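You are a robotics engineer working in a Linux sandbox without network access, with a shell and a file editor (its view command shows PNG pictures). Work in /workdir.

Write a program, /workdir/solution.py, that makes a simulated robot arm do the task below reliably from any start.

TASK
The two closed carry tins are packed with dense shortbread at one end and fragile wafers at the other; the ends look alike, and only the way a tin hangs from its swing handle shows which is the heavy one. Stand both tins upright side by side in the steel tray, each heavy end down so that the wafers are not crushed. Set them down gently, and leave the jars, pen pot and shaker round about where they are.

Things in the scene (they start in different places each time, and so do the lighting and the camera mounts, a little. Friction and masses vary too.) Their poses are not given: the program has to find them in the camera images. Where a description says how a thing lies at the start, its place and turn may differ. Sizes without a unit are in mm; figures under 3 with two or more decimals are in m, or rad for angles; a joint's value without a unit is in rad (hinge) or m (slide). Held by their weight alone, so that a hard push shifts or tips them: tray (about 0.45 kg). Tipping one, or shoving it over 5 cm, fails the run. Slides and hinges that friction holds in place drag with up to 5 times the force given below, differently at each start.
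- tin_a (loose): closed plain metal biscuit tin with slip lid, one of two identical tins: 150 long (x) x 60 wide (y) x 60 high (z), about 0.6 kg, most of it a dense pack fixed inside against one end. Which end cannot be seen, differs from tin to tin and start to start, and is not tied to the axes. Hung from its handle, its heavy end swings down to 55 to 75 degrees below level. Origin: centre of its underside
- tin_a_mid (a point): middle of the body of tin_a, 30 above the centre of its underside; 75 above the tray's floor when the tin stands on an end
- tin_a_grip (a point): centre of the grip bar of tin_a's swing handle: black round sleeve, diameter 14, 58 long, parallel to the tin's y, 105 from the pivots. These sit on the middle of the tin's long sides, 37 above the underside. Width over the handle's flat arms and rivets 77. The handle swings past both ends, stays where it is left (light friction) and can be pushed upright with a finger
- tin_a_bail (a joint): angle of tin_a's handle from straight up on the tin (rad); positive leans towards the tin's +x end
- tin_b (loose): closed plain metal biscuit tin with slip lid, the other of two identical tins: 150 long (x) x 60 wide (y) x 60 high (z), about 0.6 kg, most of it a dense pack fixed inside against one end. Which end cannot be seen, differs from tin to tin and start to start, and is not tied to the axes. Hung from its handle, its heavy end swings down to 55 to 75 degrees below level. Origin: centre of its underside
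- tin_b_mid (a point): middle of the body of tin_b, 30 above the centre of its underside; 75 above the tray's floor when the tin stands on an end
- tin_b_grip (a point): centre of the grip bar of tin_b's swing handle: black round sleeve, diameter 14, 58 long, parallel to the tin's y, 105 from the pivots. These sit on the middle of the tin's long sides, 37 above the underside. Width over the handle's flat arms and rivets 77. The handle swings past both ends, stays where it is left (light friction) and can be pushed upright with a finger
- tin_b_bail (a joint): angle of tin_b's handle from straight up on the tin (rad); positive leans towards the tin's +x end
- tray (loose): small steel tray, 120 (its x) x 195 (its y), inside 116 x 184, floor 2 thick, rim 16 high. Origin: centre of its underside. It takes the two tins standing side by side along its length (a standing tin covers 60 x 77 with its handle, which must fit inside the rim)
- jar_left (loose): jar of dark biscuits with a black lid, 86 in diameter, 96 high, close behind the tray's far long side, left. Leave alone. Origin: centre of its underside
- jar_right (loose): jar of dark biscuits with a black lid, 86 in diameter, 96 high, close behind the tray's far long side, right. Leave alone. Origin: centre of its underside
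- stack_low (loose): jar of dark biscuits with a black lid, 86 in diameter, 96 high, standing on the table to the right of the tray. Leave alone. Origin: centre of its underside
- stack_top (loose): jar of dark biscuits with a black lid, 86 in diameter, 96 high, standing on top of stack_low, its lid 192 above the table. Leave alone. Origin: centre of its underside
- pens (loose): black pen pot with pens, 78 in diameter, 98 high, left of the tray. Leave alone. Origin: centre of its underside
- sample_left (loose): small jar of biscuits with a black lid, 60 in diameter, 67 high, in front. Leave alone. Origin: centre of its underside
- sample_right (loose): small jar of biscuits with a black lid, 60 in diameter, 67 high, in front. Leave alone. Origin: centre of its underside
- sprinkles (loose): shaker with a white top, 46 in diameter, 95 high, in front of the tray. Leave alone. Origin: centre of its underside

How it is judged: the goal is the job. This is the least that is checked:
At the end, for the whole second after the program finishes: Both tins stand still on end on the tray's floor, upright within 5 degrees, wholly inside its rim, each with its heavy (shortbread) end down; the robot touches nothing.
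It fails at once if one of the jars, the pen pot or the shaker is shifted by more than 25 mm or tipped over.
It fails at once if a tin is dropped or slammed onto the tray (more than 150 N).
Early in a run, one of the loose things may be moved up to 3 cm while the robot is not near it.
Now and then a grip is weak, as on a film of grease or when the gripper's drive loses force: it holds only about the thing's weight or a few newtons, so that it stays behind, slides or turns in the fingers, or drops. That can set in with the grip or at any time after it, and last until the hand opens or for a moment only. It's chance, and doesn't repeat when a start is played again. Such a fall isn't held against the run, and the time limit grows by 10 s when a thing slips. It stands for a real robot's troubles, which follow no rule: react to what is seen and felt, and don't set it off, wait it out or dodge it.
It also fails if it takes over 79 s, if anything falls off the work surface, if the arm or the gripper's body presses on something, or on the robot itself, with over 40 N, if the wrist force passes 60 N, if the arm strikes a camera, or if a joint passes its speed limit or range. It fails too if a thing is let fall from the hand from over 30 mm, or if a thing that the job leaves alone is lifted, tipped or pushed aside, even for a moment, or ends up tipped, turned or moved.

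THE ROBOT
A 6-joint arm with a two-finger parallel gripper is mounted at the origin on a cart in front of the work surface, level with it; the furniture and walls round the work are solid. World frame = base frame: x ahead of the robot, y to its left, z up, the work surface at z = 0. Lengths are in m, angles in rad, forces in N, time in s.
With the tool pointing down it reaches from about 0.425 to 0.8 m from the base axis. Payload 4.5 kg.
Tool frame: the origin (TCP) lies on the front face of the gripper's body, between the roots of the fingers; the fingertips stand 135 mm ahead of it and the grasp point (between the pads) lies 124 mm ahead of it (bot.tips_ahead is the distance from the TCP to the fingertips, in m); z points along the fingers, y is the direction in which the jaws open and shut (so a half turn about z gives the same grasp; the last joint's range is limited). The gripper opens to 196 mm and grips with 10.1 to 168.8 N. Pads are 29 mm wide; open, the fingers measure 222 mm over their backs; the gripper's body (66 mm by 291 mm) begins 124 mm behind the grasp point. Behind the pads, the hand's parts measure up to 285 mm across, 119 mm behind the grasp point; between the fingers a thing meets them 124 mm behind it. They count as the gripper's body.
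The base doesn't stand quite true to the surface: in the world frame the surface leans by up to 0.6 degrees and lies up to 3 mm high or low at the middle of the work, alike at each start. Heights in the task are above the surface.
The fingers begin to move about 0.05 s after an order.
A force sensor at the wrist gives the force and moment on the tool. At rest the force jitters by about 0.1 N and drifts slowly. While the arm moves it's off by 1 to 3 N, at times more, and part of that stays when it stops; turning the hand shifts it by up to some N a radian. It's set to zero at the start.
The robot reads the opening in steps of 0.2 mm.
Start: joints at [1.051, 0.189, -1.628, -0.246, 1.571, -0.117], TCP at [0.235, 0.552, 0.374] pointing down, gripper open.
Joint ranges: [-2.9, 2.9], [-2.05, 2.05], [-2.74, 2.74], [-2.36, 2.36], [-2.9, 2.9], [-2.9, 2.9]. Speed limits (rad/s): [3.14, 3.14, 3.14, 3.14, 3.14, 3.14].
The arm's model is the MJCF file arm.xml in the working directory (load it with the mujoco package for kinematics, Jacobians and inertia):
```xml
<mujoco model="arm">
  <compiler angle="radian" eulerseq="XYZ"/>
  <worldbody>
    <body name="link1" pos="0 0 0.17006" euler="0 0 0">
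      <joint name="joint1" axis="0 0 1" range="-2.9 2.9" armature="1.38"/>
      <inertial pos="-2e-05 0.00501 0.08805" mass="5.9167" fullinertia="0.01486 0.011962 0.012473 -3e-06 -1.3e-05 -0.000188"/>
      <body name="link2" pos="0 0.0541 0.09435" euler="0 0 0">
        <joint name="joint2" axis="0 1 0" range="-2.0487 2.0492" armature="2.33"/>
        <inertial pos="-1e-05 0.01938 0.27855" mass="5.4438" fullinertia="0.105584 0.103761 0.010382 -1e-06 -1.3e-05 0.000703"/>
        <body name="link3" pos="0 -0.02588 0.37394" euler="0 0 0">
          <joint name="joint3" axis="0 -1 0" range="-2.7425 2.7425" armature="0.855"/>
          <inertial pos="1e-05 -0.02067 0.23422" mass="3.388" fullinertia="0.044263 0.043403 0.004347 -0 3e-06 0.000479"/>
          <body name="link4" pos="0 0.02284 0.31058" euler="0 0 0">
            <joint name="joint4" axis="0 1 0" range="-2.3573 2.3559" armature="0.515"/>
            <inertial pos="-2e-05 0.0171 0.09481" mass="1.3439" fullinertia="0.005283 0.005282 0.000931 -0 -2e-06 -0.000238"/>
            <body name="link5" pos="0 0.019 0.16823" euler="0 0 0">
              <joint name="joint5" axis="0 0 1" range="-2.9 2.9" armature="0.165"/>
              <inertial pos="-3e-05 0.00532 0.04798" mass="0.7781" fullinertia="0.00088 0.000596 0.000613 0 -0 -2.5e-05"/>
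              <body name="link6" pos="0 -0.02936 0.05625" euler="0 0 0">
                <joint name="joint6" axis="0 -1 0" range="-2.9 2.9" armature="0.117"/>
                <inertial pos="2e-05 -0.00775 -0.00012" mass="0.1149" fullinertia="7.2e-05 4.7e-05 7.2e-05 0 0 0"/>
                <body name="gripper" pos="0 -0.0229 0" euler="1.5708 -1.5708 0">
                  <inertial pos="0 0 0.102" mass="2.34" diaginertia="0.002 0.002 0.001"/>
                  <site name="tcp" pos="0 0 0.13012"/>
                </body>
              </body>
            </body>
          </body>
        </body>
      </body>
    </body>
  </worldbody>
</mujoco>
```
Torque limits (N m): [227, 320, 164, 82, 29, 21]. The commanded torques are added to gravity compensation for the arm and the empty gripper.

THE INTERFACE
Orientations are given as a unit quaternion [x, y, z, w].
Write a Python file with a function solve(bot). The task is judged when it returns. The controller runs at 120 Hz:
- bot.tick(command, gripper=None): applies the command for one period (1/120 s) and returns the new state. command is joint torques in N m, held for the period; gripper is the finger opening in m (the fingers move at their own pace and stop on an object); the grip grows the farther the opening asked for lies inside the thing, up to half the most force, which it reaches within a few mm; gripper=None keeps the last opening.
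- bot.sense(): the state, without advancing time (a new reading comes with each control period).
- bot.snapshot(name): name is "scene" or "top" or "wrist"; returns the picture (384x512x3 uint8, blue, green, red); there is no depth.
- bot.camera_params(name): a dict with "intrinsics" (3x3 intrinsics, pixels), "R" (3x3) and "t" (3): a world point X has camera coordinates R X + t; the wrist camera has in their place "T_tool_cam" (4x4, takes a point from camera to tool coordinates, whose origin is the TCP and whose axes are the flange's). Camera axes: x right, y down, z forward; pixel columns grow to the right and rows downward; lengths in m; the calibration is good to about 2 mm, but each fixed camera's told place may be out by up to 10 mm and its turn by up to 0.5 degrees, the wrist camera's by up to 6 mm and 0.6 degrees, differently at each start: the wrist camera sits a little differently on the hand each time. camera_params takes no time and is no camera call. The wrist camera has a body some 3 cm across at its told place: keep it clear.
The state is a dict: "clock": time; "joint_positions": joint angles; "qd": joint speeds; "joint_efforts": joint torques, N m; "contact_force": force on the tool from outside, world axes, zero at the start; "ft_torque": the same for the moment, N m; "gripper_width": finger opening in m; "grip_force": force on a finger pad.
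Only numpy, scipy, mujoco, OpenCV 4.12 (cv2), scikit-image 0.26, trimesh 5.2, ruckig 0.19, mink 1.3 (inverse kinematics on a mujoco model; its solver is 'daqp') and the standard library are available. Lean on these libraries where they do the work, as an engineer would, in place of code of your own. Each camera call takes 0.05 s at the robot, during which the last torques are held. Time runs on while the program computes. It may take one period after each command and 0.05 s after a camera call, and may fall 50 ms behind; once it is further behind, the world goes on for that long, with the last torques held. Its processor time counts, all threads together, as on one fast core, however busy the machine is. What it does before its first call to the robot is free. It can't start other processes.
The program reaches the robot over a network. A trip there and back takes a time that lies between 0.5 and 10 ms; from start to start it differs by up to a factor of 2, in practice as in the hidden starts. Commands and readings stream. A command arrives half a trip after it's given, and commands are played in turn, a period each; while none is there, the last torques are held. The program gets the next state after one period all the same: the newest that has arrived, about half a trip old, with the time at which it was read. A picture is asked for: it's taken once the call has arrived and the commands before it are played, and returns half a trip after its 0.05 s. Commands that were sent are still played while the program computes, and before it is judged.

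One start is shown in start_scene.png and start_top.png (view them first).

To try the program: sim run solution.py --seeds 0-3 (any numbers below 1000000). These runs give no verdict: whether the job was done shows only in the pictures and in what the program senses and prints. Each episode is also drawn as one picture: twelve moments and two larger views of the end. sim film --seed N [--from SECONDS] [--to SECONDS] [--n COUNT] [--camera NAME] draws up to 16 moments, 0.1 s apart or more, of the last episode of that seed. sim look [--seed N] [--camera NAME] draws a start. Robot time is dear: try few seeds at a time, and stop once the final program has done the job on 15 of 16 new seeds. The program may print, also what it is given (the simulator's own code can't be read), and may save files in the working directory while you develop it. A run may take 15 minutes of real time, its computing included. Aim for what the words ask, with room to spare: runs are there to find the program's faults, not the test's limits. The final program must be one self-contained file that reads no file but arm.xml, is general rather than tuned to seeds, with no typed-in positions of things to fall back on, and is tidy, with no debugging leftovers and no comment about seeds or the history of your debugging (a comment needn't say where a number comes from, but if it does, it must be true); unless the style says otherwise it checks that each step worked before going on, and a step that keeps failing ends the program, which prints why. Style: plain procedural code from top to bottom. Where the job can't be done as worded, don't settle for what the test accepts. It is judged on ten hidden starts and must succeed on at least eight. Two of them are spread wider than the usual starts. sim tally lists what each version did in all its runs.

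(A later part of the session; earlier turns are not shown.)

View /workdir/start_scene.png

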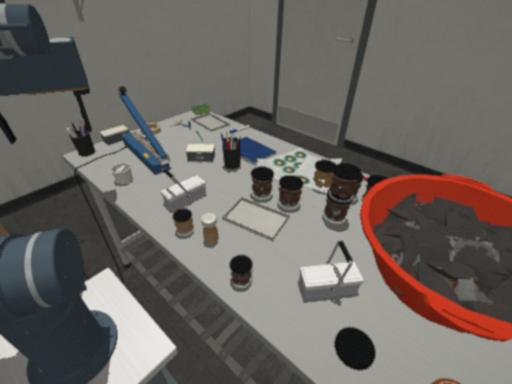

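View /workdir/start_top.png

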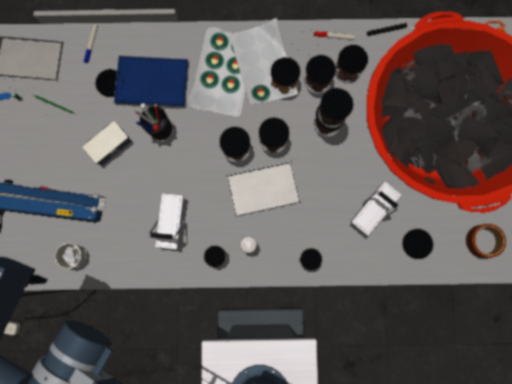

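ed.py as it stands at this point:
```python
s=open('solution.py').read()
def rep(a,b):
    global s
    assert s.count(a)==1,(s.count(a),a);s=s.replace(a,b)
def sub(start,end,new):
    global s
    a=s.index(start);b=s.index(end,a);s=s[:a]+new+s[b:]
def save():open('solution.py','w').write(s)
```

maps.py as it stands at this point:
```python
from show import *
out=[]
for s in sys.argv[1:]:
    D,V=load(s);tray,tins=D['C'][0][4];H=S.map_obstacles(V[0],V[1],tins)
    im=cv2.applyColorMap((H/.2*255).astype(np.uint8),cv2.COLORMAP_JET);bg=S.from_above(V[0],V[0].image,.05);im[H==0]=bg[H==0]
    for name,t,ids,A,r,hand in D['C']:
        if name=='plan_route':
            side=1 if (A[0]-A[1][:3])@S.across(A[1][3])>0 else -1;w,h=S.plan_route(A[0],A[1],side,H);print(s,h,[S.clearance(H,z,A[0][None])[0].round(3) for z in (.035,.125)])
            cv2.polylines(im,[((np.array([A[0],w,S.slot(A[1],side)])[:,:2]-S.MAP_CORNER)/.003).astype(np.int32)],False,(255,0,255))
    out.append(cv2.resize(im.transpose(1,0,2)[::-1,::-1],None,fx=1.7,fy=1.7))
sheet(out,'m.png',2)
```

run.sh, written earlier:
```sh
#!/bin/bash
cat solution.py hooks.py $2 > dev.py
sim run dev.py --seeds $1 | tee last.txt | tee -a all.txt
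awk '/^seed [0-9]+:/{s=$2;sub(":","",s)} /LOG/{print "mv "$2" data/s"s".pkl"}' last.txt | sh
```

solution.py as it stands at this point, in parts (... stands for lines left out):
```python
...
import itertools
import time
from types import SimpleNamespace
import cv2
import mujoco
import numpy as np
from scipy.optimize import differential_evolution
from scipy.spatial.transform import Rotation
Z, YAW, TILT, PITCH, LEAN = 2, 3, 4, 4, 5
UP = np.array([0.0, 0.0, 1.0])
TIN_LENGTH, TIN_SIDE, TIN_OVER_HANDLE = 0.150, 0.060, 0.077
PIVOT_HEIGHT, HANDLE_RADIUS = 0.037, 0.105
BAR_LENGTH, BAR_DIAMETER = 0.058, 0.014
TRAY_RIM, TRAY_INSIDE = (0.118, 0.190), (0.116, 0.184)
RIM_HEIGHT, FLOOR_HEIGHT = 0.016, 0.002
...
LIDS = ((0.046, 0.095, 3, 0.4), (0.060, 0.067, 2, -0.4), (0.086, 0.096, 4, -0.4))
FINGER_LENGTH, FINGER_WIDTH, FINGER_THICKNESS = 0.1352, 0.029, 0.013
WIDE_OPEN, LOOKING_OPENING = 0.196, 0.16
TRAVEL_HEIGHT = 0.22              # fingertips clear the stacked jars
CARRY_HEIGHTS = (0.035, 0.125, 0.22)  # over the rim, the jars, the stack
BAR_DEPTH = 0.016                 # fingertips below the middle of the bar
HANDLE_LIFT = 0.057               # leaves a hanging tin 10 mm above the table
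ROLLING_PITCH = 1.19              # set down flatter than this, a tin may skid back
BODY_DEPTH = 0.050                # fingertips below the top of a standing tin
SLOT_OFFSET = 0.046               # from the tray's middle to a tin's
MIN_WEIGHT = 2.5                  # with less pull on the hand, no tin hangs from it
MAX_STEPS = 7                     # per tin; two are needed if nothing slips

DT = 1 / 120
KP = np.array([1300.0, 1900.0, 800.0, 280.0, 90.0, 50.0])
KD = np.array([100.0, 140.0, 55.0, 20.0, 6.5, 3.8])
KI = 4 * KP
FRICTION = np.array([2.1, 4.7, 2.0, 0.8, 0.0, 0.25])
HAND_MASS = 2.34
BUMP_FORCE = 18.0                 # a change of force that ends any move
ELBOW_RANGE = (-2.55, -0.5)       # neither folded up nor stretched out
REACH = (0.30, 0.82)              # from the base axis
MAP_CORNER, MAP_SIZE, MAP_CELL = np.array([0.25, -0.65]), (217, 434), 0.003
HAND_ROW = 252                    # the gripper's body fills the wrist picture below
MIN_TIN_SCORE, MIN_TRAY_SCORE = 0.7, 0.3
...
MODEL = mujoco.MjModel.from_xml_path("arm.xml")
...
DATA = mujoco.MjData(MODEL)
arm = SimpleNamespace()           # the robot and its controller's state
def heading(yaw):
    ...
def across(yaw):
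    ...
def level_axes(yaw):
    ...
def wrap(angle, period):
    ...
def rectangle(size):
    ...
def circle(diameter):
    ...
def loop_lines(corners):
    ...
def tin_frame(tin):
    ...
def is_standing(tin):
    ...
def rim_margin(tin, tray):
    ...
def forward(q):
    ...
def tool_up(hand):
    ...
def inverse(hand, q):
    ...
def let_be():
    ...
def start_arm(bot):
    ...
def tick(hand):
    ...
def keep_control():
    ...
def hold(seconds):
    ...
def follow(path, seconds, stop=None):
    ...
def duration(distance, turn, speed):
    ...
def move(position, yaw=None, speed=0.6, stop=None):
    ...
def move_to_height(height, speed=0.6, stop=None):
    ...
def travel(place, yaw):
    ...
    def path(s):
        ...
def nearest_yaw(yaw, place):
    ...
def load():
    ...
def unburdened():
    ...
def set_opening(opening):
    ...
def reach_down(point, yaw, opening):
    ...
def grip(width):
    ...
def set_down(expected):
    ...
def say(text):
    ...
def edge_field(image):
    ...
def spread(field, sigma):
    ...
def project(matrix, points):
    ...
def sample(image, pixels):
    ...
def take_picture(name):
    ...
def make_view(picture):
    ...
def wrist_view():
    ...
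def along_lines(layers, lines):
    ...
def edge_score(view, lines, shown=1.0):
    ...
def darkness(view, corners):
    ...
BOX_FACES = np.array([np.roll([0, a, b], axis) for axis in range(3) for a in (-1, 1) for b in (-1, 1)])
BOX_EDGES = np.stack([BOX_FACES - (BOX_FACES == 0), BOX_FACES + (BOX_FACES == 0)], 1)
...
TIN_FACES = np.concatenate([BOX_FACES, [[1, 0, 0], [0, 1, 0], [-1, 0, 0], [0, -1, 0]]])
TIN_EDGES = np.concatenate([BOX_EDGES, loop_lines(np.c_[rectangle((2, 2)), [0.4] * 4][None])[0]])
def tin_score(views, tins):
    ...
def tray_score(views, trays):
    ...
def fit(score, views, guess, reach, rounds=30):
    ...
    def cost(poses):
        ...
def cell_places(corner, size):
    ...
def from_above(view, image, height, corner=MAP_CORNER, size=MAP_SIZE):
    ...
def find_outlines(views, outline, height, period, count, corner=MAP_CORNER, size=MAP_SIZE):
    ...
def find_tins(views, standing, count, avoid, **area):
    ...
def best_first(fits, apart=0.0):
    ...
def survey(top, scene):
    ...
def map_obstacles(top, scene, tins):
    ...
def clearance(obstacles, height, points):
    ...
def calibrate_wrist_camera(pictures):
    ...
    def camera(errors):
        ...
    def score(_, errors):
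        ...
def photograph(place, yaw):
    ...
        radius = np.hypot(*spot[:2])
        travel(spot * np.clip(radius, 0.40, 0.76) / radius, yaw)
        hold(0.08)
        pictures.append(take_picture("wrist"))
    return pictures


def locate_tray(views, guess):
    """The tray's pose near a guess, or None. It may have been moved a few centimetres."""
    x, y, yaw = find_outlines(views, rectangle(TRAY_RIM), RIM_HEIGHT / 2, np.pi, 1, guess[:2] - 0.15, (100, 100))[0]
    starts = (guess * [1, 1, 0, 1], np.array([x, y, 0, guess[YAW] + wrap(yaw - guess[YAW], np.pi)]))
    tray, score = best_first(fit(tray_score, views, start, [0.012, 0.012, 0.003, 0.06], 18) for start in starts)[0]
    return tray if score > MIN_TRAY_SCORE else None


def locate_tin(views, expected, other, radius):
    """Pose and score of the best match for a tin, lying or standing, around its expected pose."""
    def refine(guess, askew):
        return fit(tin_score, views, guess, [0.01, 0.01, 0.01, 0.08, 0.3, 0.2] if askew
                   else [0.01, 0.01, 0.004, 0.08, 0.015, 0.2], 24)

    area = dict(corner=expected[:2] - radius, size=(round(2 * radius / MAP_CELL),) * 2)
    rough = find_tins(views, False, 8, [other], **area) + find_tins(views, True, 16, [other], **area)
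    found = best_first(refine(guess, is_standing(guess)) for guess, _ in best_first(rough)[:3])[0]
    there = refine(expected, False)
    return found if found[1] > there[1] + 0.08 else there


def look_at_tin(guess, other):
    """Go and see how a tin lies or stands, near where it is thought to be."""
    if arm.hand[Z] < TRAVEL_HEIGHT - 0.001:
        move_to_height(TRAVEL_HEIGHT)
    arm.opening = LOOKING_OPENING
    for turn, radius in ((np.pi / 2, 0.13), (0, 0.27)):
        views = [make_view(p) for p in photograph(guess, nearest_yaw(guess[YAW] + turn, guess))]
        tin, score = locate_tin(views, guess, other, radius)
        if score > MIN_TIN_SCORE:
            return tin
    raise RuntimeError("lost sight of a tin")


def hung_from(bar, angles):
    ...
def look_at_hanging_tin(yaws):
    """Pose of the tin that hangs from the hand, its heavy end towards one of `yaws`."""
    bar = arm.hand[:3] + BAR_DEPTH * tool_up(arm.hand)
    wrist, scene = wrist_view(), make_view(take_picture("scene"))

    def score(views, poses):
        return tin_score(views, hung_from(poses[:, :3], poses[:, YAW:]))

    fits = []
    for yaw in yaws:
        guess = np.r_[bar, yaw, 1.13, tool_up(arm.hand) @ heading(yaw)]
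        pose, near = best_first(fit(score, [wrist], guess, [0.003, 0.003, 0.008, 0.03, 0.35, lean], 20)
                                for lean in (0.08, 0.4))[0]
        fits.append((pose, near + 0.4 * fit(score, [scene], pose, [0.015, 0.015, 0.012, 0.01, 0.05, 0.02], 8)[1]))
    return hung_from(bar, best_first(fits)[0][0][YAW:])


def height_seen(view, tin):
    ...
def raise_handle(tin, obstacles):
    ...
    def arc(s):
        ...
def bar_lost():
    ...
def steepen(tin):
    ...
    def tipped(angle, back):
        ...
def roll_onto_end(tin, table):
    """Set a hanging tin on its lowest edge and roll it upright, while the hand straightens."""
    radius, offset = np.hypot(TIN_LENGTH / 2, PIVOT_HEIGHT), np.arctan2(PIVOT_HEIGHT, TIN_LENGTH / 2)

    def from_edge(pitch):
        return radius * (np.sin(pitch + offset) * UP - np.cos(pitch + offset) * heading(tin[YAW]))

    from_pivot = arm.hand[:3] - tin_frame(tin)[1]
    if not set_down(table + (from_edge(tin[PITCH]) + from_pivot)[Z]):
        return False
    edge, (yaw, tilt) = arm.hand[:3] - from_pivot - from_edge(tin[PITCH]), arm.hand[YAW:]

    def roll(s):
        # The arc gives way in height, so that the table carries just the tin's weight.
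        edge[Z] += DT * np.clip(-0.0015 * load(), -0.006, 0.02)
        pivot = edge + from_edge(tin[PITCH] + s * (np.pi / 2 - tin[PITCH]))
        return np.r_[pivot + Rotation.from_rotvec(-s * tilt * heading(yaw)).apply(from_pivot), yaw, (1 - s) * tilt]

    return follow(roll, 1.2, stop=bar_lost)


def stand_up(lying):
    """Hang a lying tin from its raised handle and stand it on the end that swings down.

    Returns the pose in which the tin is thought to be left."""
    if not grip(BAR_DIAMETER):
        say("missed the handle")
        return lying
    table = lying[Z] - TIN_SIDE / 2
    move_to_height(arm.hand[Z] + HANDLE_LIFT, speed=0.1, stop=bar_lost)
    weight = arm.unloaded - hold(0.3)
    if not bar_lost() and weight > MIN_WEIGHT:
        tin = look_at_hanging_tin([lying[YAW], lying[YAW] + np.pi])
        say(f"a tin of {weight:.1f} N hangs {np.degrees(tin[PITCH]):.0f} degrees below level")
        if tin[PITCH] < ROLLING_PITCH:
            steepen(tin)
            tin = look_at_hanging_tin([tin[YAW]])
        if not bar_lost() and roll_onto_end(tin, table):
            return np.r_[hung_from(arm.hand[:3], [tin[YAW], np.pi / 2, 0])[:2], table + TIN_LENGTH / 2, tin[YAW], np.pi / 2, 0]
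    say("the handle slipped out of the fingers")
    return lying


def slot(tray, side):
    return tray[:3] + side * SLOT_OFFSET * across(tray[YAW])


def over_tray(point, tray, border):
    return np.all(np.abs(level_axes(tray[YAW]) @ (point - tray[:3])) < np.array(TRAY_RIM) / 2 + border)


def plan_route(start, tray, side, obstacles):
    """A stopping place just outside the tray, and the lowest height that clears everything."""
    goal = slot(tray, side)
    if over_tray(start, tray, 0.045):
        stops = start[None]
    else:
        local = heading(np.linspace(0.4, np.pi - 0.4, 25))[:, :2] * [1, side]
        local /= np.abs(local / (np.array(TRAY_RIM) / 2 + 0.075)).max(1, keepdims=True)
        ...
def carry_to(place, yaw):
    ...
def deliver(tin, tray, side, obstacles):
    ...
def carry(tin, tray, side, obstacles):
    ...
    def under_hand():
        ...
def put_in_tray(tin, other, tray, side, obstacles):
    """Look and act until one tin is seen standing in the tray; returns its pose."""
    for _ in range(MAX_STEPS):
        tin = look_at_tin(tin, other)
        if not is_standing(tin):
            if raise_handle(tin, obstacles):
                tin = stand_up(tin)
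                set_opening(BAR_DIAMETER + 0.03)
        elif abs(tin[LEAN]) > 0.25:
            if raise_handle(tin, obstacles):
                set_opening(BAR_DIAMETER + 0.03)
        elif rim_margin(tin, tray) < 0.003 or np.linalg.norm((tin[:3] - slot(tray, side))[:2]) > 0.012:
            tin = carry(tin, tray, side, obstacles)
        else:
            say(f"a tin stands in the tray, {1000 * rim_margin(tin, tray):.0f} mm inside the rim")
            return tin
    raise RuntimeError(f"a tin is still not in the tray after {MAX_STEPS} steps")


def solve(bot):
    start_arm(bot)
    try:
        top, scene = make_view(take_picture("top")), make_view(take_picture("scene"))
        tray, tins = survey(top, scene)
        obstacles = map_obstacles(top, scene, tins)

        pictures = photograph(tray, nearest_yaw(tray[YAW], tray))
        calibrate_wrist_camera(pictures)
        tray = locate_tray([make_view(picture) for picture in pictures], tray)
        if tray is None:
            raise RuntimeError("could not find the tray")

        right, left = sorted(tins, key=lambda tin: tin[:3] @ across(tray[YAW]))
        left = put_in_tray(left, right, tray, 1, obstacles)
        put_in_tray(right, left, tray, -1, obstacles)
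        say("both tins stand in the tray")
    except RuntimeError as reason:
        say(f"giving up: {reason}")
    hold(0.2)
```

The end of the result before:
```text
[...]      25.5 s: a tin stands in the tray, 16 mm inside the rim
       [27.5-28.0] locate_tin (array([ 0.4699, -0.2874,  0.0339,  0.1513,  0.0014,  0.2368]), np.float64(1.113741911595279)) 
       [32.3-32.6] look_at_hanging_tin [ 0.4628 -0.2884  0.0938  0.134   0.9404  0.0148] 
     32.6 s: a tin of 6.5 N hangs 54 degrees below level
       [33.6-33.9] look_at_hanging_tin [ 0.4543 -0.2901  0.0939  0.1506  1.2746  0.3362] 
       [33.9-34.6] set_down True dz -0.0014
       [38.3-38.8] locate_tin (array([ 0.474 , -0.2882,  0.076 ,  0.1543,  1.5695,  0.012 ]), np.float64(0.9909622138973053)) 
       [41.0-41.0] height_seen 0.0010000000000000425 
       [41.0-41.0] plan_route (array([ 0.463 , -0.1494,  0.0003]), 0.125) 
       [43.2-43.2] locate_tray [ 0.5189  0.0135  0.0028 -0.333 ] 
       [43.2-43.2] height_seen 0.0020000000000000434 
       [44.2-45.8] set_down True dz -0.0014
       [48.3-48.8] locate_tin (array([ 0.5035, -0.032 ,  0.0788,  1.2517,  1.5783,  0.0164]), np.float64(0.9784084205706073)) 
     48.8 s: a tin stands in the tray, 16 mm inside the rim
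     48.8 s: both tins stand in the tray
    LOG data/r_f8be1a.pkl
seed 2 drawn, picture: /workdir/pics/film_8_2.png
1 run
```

```bash
cd /workdir; ./run.sh 11,20,23,25
```

View /workdir/pics/film_8_2.png

```text
seed 11: ran (53.98 s, 1.55 s of it while the program computed)
  peaks (forces smoothed over 0.04 s; joint_speed as a share of its limit): {'wrist_N': 9.98, 'joint_speed': 0.64}
  printed:
       [3.5-3.6] locate_tray [ 0.5125  0.1074 -0.0012 -0.3786] 
       [5.7-6.4] locate_tin (array([0.3761, 0.3558, 0.0302, 0.9131, 0.0101, 0.3745]), np.float64(1.0459941763424934)) 
       [10.7-11.1] look_at_hanging_tin [0.3824 0.3641 0.0904 4.0627 0.9752 0.0439] 
     11.1 s: a tin of 5.4 N hangs 56 degrees below level
       [12.0-12.2] look_at_hanging_tin [0.3871 0.3697 0.0911 4.0546 1.2751 0.3491] 
       [12.2-13.2] set_down True dz -0.0029
       [16.8-17.3] locate_tin (array([0.3757, 0.3552, 0.0737, 4.0515, 1.5683, 0.0674]), np.float64(1.0168979468901278)) 
       [19.6-19.6] height_seen 4.163336342344337e-17 
       [19.6-19.6] plan_route (array([ 0.438 ,  0.2827, -0.0012]), 0.035) 
       [20.8-20.9] locate_tray [ 0.5095  0.1084  0.     -0.3771] 
       [20.9-20.9] height_seen -0.00199999999999996 
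       [22.1-22.7] set_down True dz 0.0011
       [25.3-25.8] locate_tin (array([0.5304, 0.1488, 0.0764, 4.3313, 1.5734, 0.0637]), np.float64(1.05390698310186)) 
     25.8 s: a tin stands in the tray, 17 mm inside the rim
       [28.7-29.2] locate_tin (array([ 0.4613, -0.3067,  0.0314,  1.9892,  0.0047,  0.518 ]), np.float64(1.2001032981768311)) 
       [33.7-34.0] look_at_hanging_tin [ 0.4591 -0.3018  0.0924  5.1297  1.1349 -0.0098] 
     34.0 s: a tin of 6.0 N hangs 65 degrees below level
       [34.7-35.0] look_at_hanging_tin [ 0.4617 -0.3077  0.0932  5.1306  1.2879  0.1401] 
       [35.0-35.8] set_down True dz -0.0016
       [39.5-40.0] locate_tin (array([ 0.4698, -0.3269,  0.0738,  5.1389,  1.556 ,  0.0039]), np.float64(0.9888719710584866)) 
       [42.2-42.2] height_seen -0.004999999999999963 
       [42.2-42.2] plan_route (array([ 0.4808, -0.063 , -0.0012]), 0.22) 
       [46.0-46.1] locate_tray [ 0.5118  0.1075 -0.003  -0.379 ] 
       [46.1-46.1] height_seen -0.004999999999999963 
       [47.0-49.6] set_down True dz -0.0019
       [52.1-52.5] locate_tin (array([0.4976, 0.0678, 0.0783, 4.3262, 1.5801, 0.0462]), np.float64(0.9467419444369176)) 
     52.5 s: a tin stands in the tray, 18 mm inside the rim
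     52.5 s: both tins stand in the tray
    LOG data/r_0a731f.pkl
seed 20: ran (49.79 s, 1.59 s of it while the program computed)
  peaks (forces smoothed over 0.04 s; joint_speed as a share of its limit): {'wrist_N': 9.69, 'joint_speed': 0.63}
  printed:
       [4.0-4.1] locate_tray [ 0.5262 -0.0191 -0.003   0.0145] 
       [6.4-7.0] locate_tin (array([ 0.5617,  0.2335,  0.0285, -0.017 ,  0.0079,  0.6155]), np.float64(1.225516536294821)) 
       [11.8-12.2] look_at_hanging_tin [0.5707 0.2333 0.0899 3.1205 1.193  0.0236] 
     12.2 s: a tin of 5.5 N hangs 68 degrees below level
       [12.2-12.9] set_down True dz -0.0011
       [16.6-17.1] locate_tin (array([0.5414, 0.2343, 0.073 , 3.1316, 1.5756, 0.0183]), np.float64(0.8582264068993288)) 
       [19.3-19.3] height_seen -0.0009999999999999593 
       [19.3-19.3] plan_route (array([ 0.5238,  0.1509, -0.003 ]), 0.035) 
       [21.2-21.2] locate_tray [ 0.5252 -0.0204  0.001   0.0223] 
       [21.2-21.2] height_seen -0.002999999999999961 
       [22.2-23.0] set_down True dz -0.0014
       [25.6-26.1] locate_tin (array([0.5257, 0.027 , 0.0764, 1.5825, 1.5845, 0.0202]), np.float64(0.8574359123102745)) 
     26.1 s: a tin stands in the tray, 16 mm inside the rim
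       [28.3-28.8] locate_tin (array([ 0.4465, -0.2434,  0.0275,  1.0172,  0.0132,  0.69  ]), np.float64(1.1615696948750212)) 
       [33.6-34.0] look_at_hanging_tin [ 0.4528 -0.2331  0.0885  4.1578  1.0886  0.0547] 
     34.0 s: a tin of 5.4 N hangs 62 degrees below level
       [34.7-35.0] look_at_hanging_tin [ 0.451  -0.2361  0.0891  4.1573  1.3046  0.2392] 
       [35.0-35.7] set_down True dz -0.0007
       [39.4-39.9] locate_tin (array([ 0.4416, -0.2516,  0.0765,  4.1595,  1.5607,  0.0565]), np.float64(0.8264740021142551)) 
       [42.1-42.1] height_seen 4.163336342344337e-17 
       [42.1-42.1] plan_route (array([ 0.4775, -0.1898, -0.003 ]), 0.035) 
       [43.2-43.3] locate_tray [ 0.5242 -0.0217  0.0003  0.0176] 
       [43.3-43.3] height_seen -0.0009999999999999593 
       [44.3-45.2] set_down True dz -0.0013
       [47.8-48.3] locate_tin (array([ 0.5274, -0.0641,  0.0779,  4.7226,  1.5671,  0.0549]), np.float64(0.8722824143605774)) 
     48.3 s: a tin stands in the tray, 17 mm inside the rim
     48.3 s: both tins stand in the tray
    LOG data/r_6e8c8a.pkl
seed 23: ran (49.08 s, 1.42 s of it while the program computed)
  peaks (forces smoothed over 0.04 s; joint_speed as a share of its limit): {'wrist_N': 9.87, 'joint_speed': 0.65}
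  printed:
       [3.9-4.0] locate_tray [ 0.5222 -0.0406  0.0009 -0.3068] 
       [6.3-6.8] locate_tin (array([0.5735, 0.1967, 0.0322, 0.391 , 0.0019, 0.2718]), np.float64(1.157538107308441)) 
       [11.1-11.5] look_at_hanging_tin [ 0.5783  0.1987  0.093   3.5348  1.0944 -0.0099] 
     11.5 s: a tin of 5.8 N hangs 63 degrees below level
       [12.3-12.5] look_at_hanging_tin [0.5767 0.198  0.094  3.5346 1.2793 0.1912] 
       [12.5-13.3] set_down True dz -0.0016
       [17.0-17.5] locate_tin (array([0.557 , 0.189 , 0.0748, 3.5381, 1.5571, 0.0024]), np.float64(0.9729021212028486)) 
       [19.7-19.7] height_seen 4.163336342344337e-17 
       [19.7-19.7] plan_route (array([0.5576, 0.1265, 0.0009]), 0.035) 
       [21.1-21.2] locate_tray [ 0.5218 -0.0407  0.0029 -0.3133] 
       [21.2-21.2] height_seen -0.003999999999999962 
       [22.1-23.2] set_down True dz -0.0041
       [25.8-26.3] locate_tin (array([0.5376, 0.0023, 0.0774, 4.4107, 1.5559, 0.0076]), np.float64(0.9732333233934396)) 
     26.3 s: a tin stands in the tray, 16 mm inside the rim
       [28.3-28.8] locate_tin (array([ 0.4901, -0.2855,  0.0323,  0.6932,  0.0065,  0.0646]), np.float64(1.0954070272575107)) 
       [33.0-33.4] look_at_hanging_tin [ 0.495  -0.2814  0.0923  3.8418  0.9632  0.0056] 
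     33.4 s: a tin of 5.6 N hangs 55 degrees below level
       [34.3-34.5] look_at_hanging_tin [ 0.5014 -0.275   0.0932  3.8591  1.2802  0.3272] 
       [34.5-35.3] set_down True dz -0.0010
       [39.0-39.5] locate_tin (array([ 0.4858, -0.2907,  0.0753,  3.8358,  1.5559,  0.0086]), np.float64(0.9688773806380515)) 
       [41.7-41.7] height_seen 4.163336342344337e-17 
       [41.7-41.7] plan_route (array([ 0.4708, -0.2027,  0.0009]), 0.035) 
       [42.9-43.0] locate_tray [ 0.5228 -0.041   0.003  -0.3178] 
       [43.0-43.0] height_seen -0.005999999999999964 
       [43.9-44.6] set_down True dz -0.0000
       [47.1-47.6] locate_tin (array([ 0.509 , -0.0852,  0.0786,  4.4068,  1.5559,  0.0074]), np.float64(0.9840189086299316)) 
     47.6 s: a tin stands in the tray, 15 mm inside the rim
     47.6 s: both tins stand in the tray
    LOG data/r_9a5ef3.pkl
seed 25: ran (50.59 s, 1.56 s of it while the program computed)
  peaks (forces smoothed over 0.04 s; joint_speed as a share of its limit): {'wrist_N': 10.79, 'joint_speed': 0.64}
  printed:
       [4.3-4.4] locate_tray [ 0.6033 -0.0836  0.0026 -0.1002] 
       [6.8-7.3] locate_tin (array([ 0.3749,  0.3364,  0.0304,  1.4192,  0.0142, -0.4914]), np.float64(1.2025068336884748)) 
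       [11.9-12.3] look_at_hanging_tin [0.3738 0.3291 0.0907 1.4276 1.0112 0.0149] 
     12.3 s: a tin of 5.8 N hangs 58 degrees below level
       [13.1-13.4] look_at_hanging_tin [0.3736 0.3257 0.0912 1.4338 1.2853 0.2751] 
       [13.4-14.1] set_down True dz -0.0008
       [17.8-18.3] locate_tin (array([0.3749, 0.345 , 0.0742, 1.4186, 1.5724, 0.0203]), np.float64(0.9199307124735342)) 
       [20.5-20.5] height_seen -0.00199999999999996 
       [20.5-20.5] plan_route (array([0.5305, 0.0946, 0.0026]), 0.035) 
       [23.2-23.3] locate_tray [ 0.6033 -0.0808  0.003  -0.1024] 
       [23.3-23.3] height_seen -0.00199999999999996 
       [24.5-25.1] set_down True dz 0.0009
       [27.7-28.2] locate_tin (array([ 0.6083, -0.0385,  0.0786,  1.4611,  1.5657,  0.0203]), np.float64(0.9286393311353707)) 
     28.2 s: a tin stands in the tray, 16 mm inside the rim
       [30.4-30.9] locate_tin (array([ 0.466 , -0.2222,  0.032 ,  1.987 , -0.0037,  0.4021]), np.float64(1.144504632228021)) 
       [35.3-35.7] look_at_hanging_tin [ 0.4686 -0.2281  0.0943  1.9889  1.3141 -0.003 ] 
     35.7 s: a tin of 6.3 N hangs 75 degrees below level
       [35.7-36.5] set_down True dz -0.0015
       [40.1-40.7] locate_tin (array([ 0.4621, -0.2147,  0.0773,  1.9759,  1.5576,  0.0297]), np.float64(0.8862682297590552)) 
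       [42.9-42.9] height_seen 4.163336342344337e-17 
       [42.9-42.9] plan_route (array([ 0.4564, -0.2048,  0.0026]), 0.035) 
       [44.0-44.1] locate_tray [ 0.6046 -0.0822 -0.0015 -0.1104] 
       [44.1-44.1] height_seen 0.0010000000000000425 
       [45.3-46.1] set_down True dz 0.0001
       [48.7-49.1] locate_tin (array([ 0.5983, -0.1301,  0.0789,  1.4798,  1.5705,  0.0263]), np.float64(0.9515213007358969)) 
     49.1 s: a tin stands in the tray, 15 mm inside the rim
     49.1 s: both tins stand in the tray
    LOG data/r_7c3ec6.pkl
seed 11 drawn, picture: /workdir/pics/film_12_11.png
seed 20 drawn, picture: /workdir/pics/film_12_20.png
seed 23 drawn, picture: /workdir/pics/film_12_23.png
seed 25 drawn, picture: /workdir/pics/film_12_25.png
4 run
```

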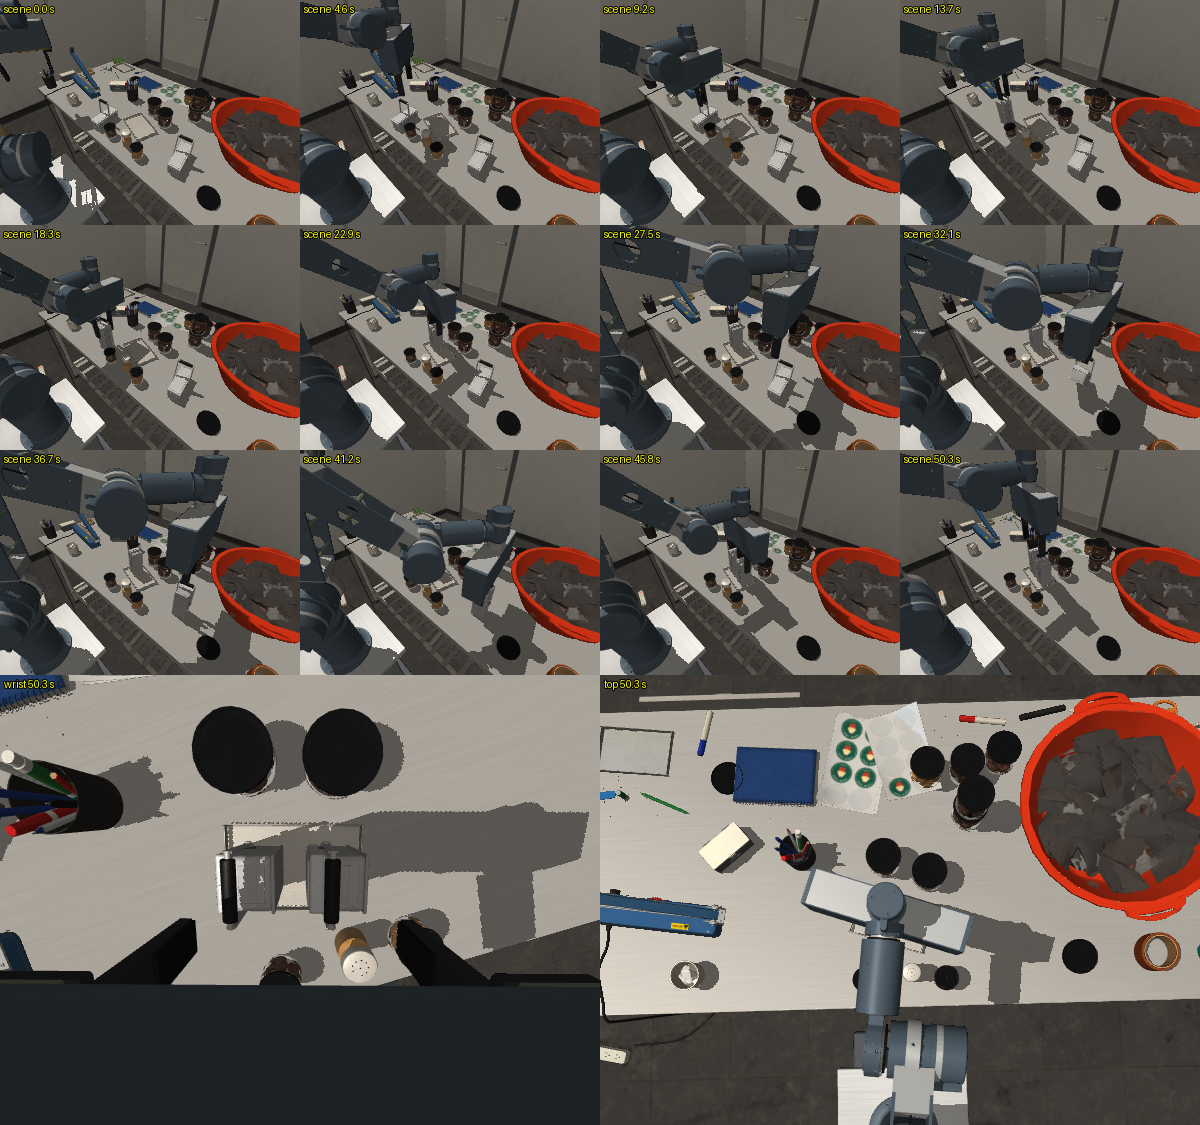

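```bash
cd /workdir; python - <<'E'
from ed import *
sub("def locate_tray","def look_at_tin",'''def locate_tray(views, guess):
    """The tray's pose near a guess, or None. It may have been moved a few centimetres."""
    x, y, yaw = find_outlines(views, rectangle(TRAY_RIM), RIM_HEIGHT / 2, np.pi, 1, guess[:2] - 0.15, (100, 100))[0]
    there, found = (fit(tray_score, views, start, [0.012, 0.012, 0.003, 0.06], 18)
                    for start in (guess * [1, 1, 0, 1], np.r_[x, y, 0, guess[YAW] + wrap(yaw - guess[YAW], np.pi)]))
    moved = found[1] > there[1] + 0.02 and np.linalg.norm((found[0] - guess)[:2]) < 0.07
    tray, score = found if moved else there
    return tray if score > MIN_TRAY_SCORE else None


def locate_tin(views, expected, other, radius):
    """Pose and score of the best match for a tin, lying or standing, around its expected pose.

    An unexpected or tilted pose has to match clearly better to be believed."""
    square, tilted = [0.01, 0.01, 0.004, 0.08, 0.015, 0.2], [0.015, 0.015, 0.016, 0.08, 0.35, 0.3]
    area = dict(corner=expected[:2] - radius, size=(round(2 * radius / MAP_CELL),) * 2)
    rough = find_tins(views, False, 8, [other], **area) + find_tins(views, True, 16, [other], **area)
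    best = fit(tin_score, views, expected, square, 24)
    best = fit(tin_score, views, np.r_[best[0][:2], expected[Z], best[0][YAW:]], square, 16)
    to_beat = best[1] + 0.06
    for guess, _ in best_first(rough)[:3]:
        found = fit(tin_score, views, guess, square, 24)
        if found[1] > to_beat:
            best, to_beat = found, found[1]
    found = fit(tin_score, views, best[0], tilted)
    return found if found[1] > best[1] + 0.08 else best


''')
rep("guess = np.r_[bar, yaw, 1.13,","guess = np.r_[bar, yaw, 1.2,");rep("0.008, 0.03, 0.35, lean]","0.008, 0.03, 0.42, lean]")
sub("def stand_up","def slot",'''def stand_up(lying):
    """Hang a lying tin from its raised handle and stand it on the end that swings down.

    Returns the pose in which the tin is thought to be left."""
    if not grip(BAR_DIAMETER):
        say("missed the handle")
        return lying
    table, grip_height = lying[Z] - TIN_SIDE / 2, arm.hand[Z]
    move_to_height(grip_height + HANDLE_LIFT, speed=0.1, stop=bar_lost)
    weight = arm.unloaded - hold(0.3)
    if bar_lost() or weight < MIN_WEIGHT:
        say("the handle slipped out of the fingers")
        return lying

    tin = look_at_hanging_tin([lying[YAW], lying[YAW] + np.pi])
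    say(f"a tin of {weight:.1f} N hangs {np.degrees(tin[PITCH]):.0f} degrees below level")
    if tin[PITCH] < ROLLING_PITCH:
        steepen(tin)
        tin = look_at_hanging_tin([tin[YAW]])
    roll_onto_end(tin, table)
    if bar_lost():
        say("the handle slipped out of the fingers")
        return lying

    tin = look_at_hanging_tin([tin[YAW]])
    if tin[PITCH] < ROLLING_PITCH:
        say("the tin did not roll upright; laying it down again")
        move(np.r_[lying[:2], grip_height], speed=0.06, stop=lambda: load() < -5)
        return lying
    return np.r_[tin[:2], table + TIN_LENGTH / 2, tin[YAW], np.pi / 2, tin[LEAN]]


''')
rep('''    if not set_down(table + (from_edge(tin[PITCH]) + from_pivot)[Z]):
        return False''','''    if bar_lost() or not set_down(table + (from_edge(tin[PITCH]) + from_pivot)[Z]):
        return''')
rep("    return follow(roll, 1.2, stop=bar_lost)","    follow(roll, 1.2, stop=bar_lost)")
rep("elif rim_margin(tin, tray) < 0.003 or np.linalg.norm((tin[:3] - slot(tray, side))[:2]) > 0.012:","elif (rim_margin(tin, tray) < 0.003 or abs(tin[PITCH] - np.pi / 2) > 0.08\n              or abs((tin[:3] - slot(tray, side)) @ across(tray[YAW])) > 0.01):")
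rep('''        put_in_tray(right, left, tray, -1, obstacles)
''','''        right = put_in_tray(right, left, tray, -1, obstacles)
        if arm.state["clock"] < TIME_LIMIT - 5:   # see that the first tin still stands
            put_in_tray(left, right, tray, 1, obstacles)
''')
rep("MAX_STEPS = 7 ","TIME_LIMIT = 79.0\nMAX_STEPS = 7 ")
save()
E
cat > inject.py <<'E'

# ---- injected grip losses: (function, which call, delay, length, opening)
_W=[None]
def _arm_fault(name,call,delay,length,opening):
    f=globals()[name];n=[0]
    def g(*a,**k):
        n[0]+=1
        if n[0]==call:t=arm.state['clock']+delay;_W[0]=(t,t+length,opening);print('   INJECT',name,round(t,2))
        return f(*a,**k)
    globals()[name]=g
_t2=tick
def tick(hand):
    o=arm.opening
    if _W[0] and _W[0][0]<arm.state['clock']<_W[0][1]:arm.opening=max(o,_W[0][2])
    _t2(hand);arm.opening=o
E
(cat inject.py; echo "_arm_fault('look_at_hanging_tin',1,0.0,.3,.015);_arm_fault('carry_to',1,.5,.3,.0605)") > i1.py
(cat inject.py; echo "_arm_fault('roll_onto_end',1,0.0,.3,.015);_arm_fault('carry_to',2,.5,.3,.0605)") > i2.py
./run.sh 25 i1.py; ./run.sh 3 i2.py; python maps.py 11 20 23 3
```

View /workdir/m.png

```text
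seed 25: ran (56.0 s, 1.88 s of it while the program computed)
  peaks (forces smoothed over 0.04 s; joint_speed as a share of its limit): {'wrist_N': 10.79, 'joint_speed': 0.64}
  printed:
       [4.2-4.3] locate_tray [ 0.6033 -0.0839  0.0027 -0.103 ] 
       [6.6-7.3] locate_tin (array([ 0.3751,  0.3366,  0.0303,  1.4194,  0.0017, -0.493 ]), np.float64(1.200310516864716)) 
       INJECT look_at_hanging_tin 11.82
       [11.8-12.2] look_at_hanging_tin [0.374  0.3283 0.0906 1.4322 1.0089 0.0237] 
     12.2 s: a tin of 5.7 N hangs 58 degrees below level
       [13.1-13.3] look_at_hanging_tin [0.3732 0.3246 0.0896 1.4226 0.9844 0.2976] 
       [13.3-13.4] set_down True dz 0.0102
       [14.6-14.8] look_at_hanging_tin [0.3793 0.3684 0.0863 1.3937 1.5645 0.038 ] 
       [17.3-17.9] locate_tin (array([0.3788, 0.3689, 0.0742, 1.4175, 1.57  , 0.0383]), np.float64(0.9384927954790105)) 
       [20.1-20.1] height_seen 4.163336342344337e-17 
       [20.1-20.1] plan_route (array([0.5311, 0.0945, 0.0027]), 0.035) 
       INJECT carry_to 20.97
     21.3 s: the tin slipped
       [21.6-21.6] set_down True dz 0.0350
       [22.9-22.9] height_seen 4.163336342344337e-17 
       [22.9-22.9] plan_route (array([0.5311, 0.0945, 0.0027]), 0.035) 
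       [25.5-25.6] locate_tray [ 0.6038 -0.0829 -0.0002 -0.1057] 
       [25.6-25.6] height_seen -0.003999999999999962 
       [26.7-27.5] set_down True dz -0.0012
       [30.1-30.8] locate_tin (array([ 0.6122, -0.0396,  0.0786,  1.4611,  1.5655,  0.0399]), np.float64(0.9681603196641912)) 
     30.8 s: a tin stands in the tray, 15 mm inside the rim
       [33.0-33.5] locate_tin (array([ 0.4663, -0.2224,  0.032 ,  1.9883,  0.0115,  0.4045]), np.float64(1.1282905707272008)) 
       [37.9-38.3] look_at_hanging_tin [ 0.4688 -0.2279  0.0942  1.993   1.3165 -0.0065] 
     38.3 s: a tin of 6.5 N hangs 75 degrees below level
       [38.3-39.1] set_down True dz -0.0015
       [40.3-40.6] look_at_hanging_tin [ 0.4617 -0.2124  0.0753  1.9808  1.5733  0.0199] 
       [43.0-43.7] locate_tin (array([ 0.4622, -0.2154,  0.076 ,  1.9845,  1.5571,  0.0315]), np.float64(0.9101255308034065)) 
       [45.9-45.9] height_seen 4.163336342344337e-17 
       [45.9-45.9] plan_route (array([ 0.4561, -0.2047,  0.0027]), 0.035) 
       [47.0-47.1] locate_tray [ 0.6051 -0.0818 -0.0027 -0.1059] 
       [47.1-47.1] height_seen 4.163336342344337e-17 
       [48.3-49.1] set_down True dz 0.0001
       [51.7-52.3] locate_tin (array([ 0.5981, -0.1301,  0.079 ,  1.4668,  1.5632,  0.0248]), np.float64(0.9283741733293774)) 
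     52.3 s: a tin stands in the tray, 15 mm inside the rim
       [53.9-54.5] locate_tin (array([ 0.6125, -0.0397,  0.0786,  1.4644,  1.5663,  0.0407]), np.float64(0.9638580474577442)) 
     54.5 s: a tin stands in the tray, 15 mm inside the rim
     54.5 s: both tins stand in the tray
    LOG data/r_1558ba.pkl
seed 25 drawn, picture: /workdir/pics/film_13_25.png
1 run
seed 3: ran (60.03 s, 1.97 s of it while the program computed)
  peaks (forces smoothed over 0.04 s; joint_speed as a share of its limit): {'wrist_N': 11.32, 'joint_speed': 0.64}
  printed:
       [4.0-4.2] locate_tray [ 0.5367 -0.0177 -0.0007  0.0701] 
       [7.1-7.8] locate_tin (array([0.476 , 0.2123, 0.0307, 0.2204, 0.0038, 0.3272]), np.float64(1.0911910539726835)) 
       [12.1-12.5] look_at_hanging_tin [0.483  0.2138 0.0922 3.3522 1.1963 0.0066] 
     12.5 s: a tin of 6.7 N hangs 69 degrees below level
       INJECT roll_onto_end 12.49
       [12.5-12.6] set_down True dz 0.0073
     12.9 s: the handle slipped out of the fingers
       [15.3-16.0] locate_tin (array([0.4452, 0.2051, 0.071 , 0.2327, 1.5708, 0.187 ]), np.float64(0.8777877833196923)) 
       [18.3-18.3] height_seen 4.163336342344337e-17 
       [18.3-18.3] plan_route (array([ 0.4737,  0.1483, -0.0007]), 0.035) 
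       [20.2-20.3] locate_tray [ 0.536  -0.0183 -0.0006  0.0633] 
       [20.3-20.3] height_seen 4.163336342344337e-17 
       INJECT carry_to 20.82
     21.2 s: the tin slipped
       [21.5-21.5] set_down True dz 0.0350
       [22.8-22.8] height_seen 0.0010000000000000425 
       [22.8-22.8] plan_route (array([0.5197, 0.0557, 0.1   ]), 0.035) 
       [23.6-23.6] locate_tray [ 0.5364 -0.0179  0.0007  0.0681] 
       [23.6-23.6] height_seen 0.0020000000000000434 
       [24.0-26.0] set_down False dz -0.0150
     26.0 s: the tin slipped
       [26.3-28.1] set_down True dz -0.0142
       [29.0-29.0] height_seen 4.163336342344337e-17 
       [29.0-29.0] plan_route (array([0.5334, 0.0282, 0.1   ]), 0.035) 
       [29.8-29.9] locate_tray [ 0.5359 -0.0235  0.0006  0.0719] 
       [29.9-29.9] height_seen 0.005000000000000046 
       [30.1-31.0] set_down True dz -0.0017
       [33.6-34.3] locate_tin (array([0.5346, 0.0291, 0.0735, 1.6372, 1.5863, 0.1643]), np.float64(0.994142106442292)) 
     34.3 s: a tin stands in the tray, 14 mm inside the rim
       [36.3-37.0] locate_tin (array([ 0.4774, -0.2479,  0.03  ,  0.912 ,  0.023 ,  0.1268]), np.float64(1.1107291764874718)) 
       [41.1-41.6] look_at_hanging_tin [ 0.4819 -0.2422  0.0908  4.0461  1.0971  0.0082] 
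     41.6 s: a tin of 5.3 N hangs 63 degrees below level
       [42.3-42.6] look_at_hanging_tin [ 0.4798 -0.2445  0.0916  4.0558  1.2833  0.195 ] 
       [42.6-43.3] set_down True dz -0.0002
       [44.5-44.8] look_at_hanging_tin [ 0.4678 -0.2601  0.0752  4.0584  1.5819  0.0294] 
       [47.2-47.9] locate_tin (array([ 0.4662, -0.2612,  0.0712,  4.053 ,  1.5677,  0.0103]), np.float64(0.9063698075972119)) 
       [50.1-50.1] height_seen 4.163336342344337e-17 
       [50.1-50.1] plan_route (array([ 0.4975, -0.1908, -0.0007]), 0.035) 
       [51.3-51.4] locate_tray [ 0.5364 -0.0162 -0.0022  0.0674] 
       [51.4-51.4] height_seen 4.163336342344337e-17 
       [52.4-53.1] set_down True dz -0.0004
       [55.7-56.4] locate_tin (array([ 0.5401, -0.0645,  0.0734,  4.7887,  1.5489, -0.0013]), np.float64(0.9290542721638847)) 
     56.4 s: a tin stands in the tray, 15 mm inside the rim
       [57.9-58.5] locate_tin (array([0.5348, 0.0286, 0.0741, 1.6351, 1.5907, 0.1696]), np.float64(1.0102841079306604)) 
     58.5 s: a tin stands in the tray, 14 mm inside the rim
     58.5 s: both tins stand in the tray
    LOG data/r_862991.pkl
seed 3 drawn, picture: /workdir/pics/film_14_3.png
1 run
11 0.035 [np.float32(0.093), np.float32(0.096)]
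11 0.22 [np.float32(0.084), np.float32(0.089)]
20 0.035 [np.float32(0.139), np.float32(0.139)]
20 0.035 [np.float32(0.124), np.float32(0.135)]
23 0.035 [np.float32(0.112), np.float32(0.112)]
23 0.035 [np.float32(0.112), np.float32(0.112)]
3 0.035 [np.float32(0.108), np.float32(0.166)]
3 0.035 [np.float32(0.087), np.float32(0.087)]
3 0.035 [np.float32(0.076), np.float32(0.076)]
3 0.035 [np.float32(0.134), np.float32(0.152)]
```

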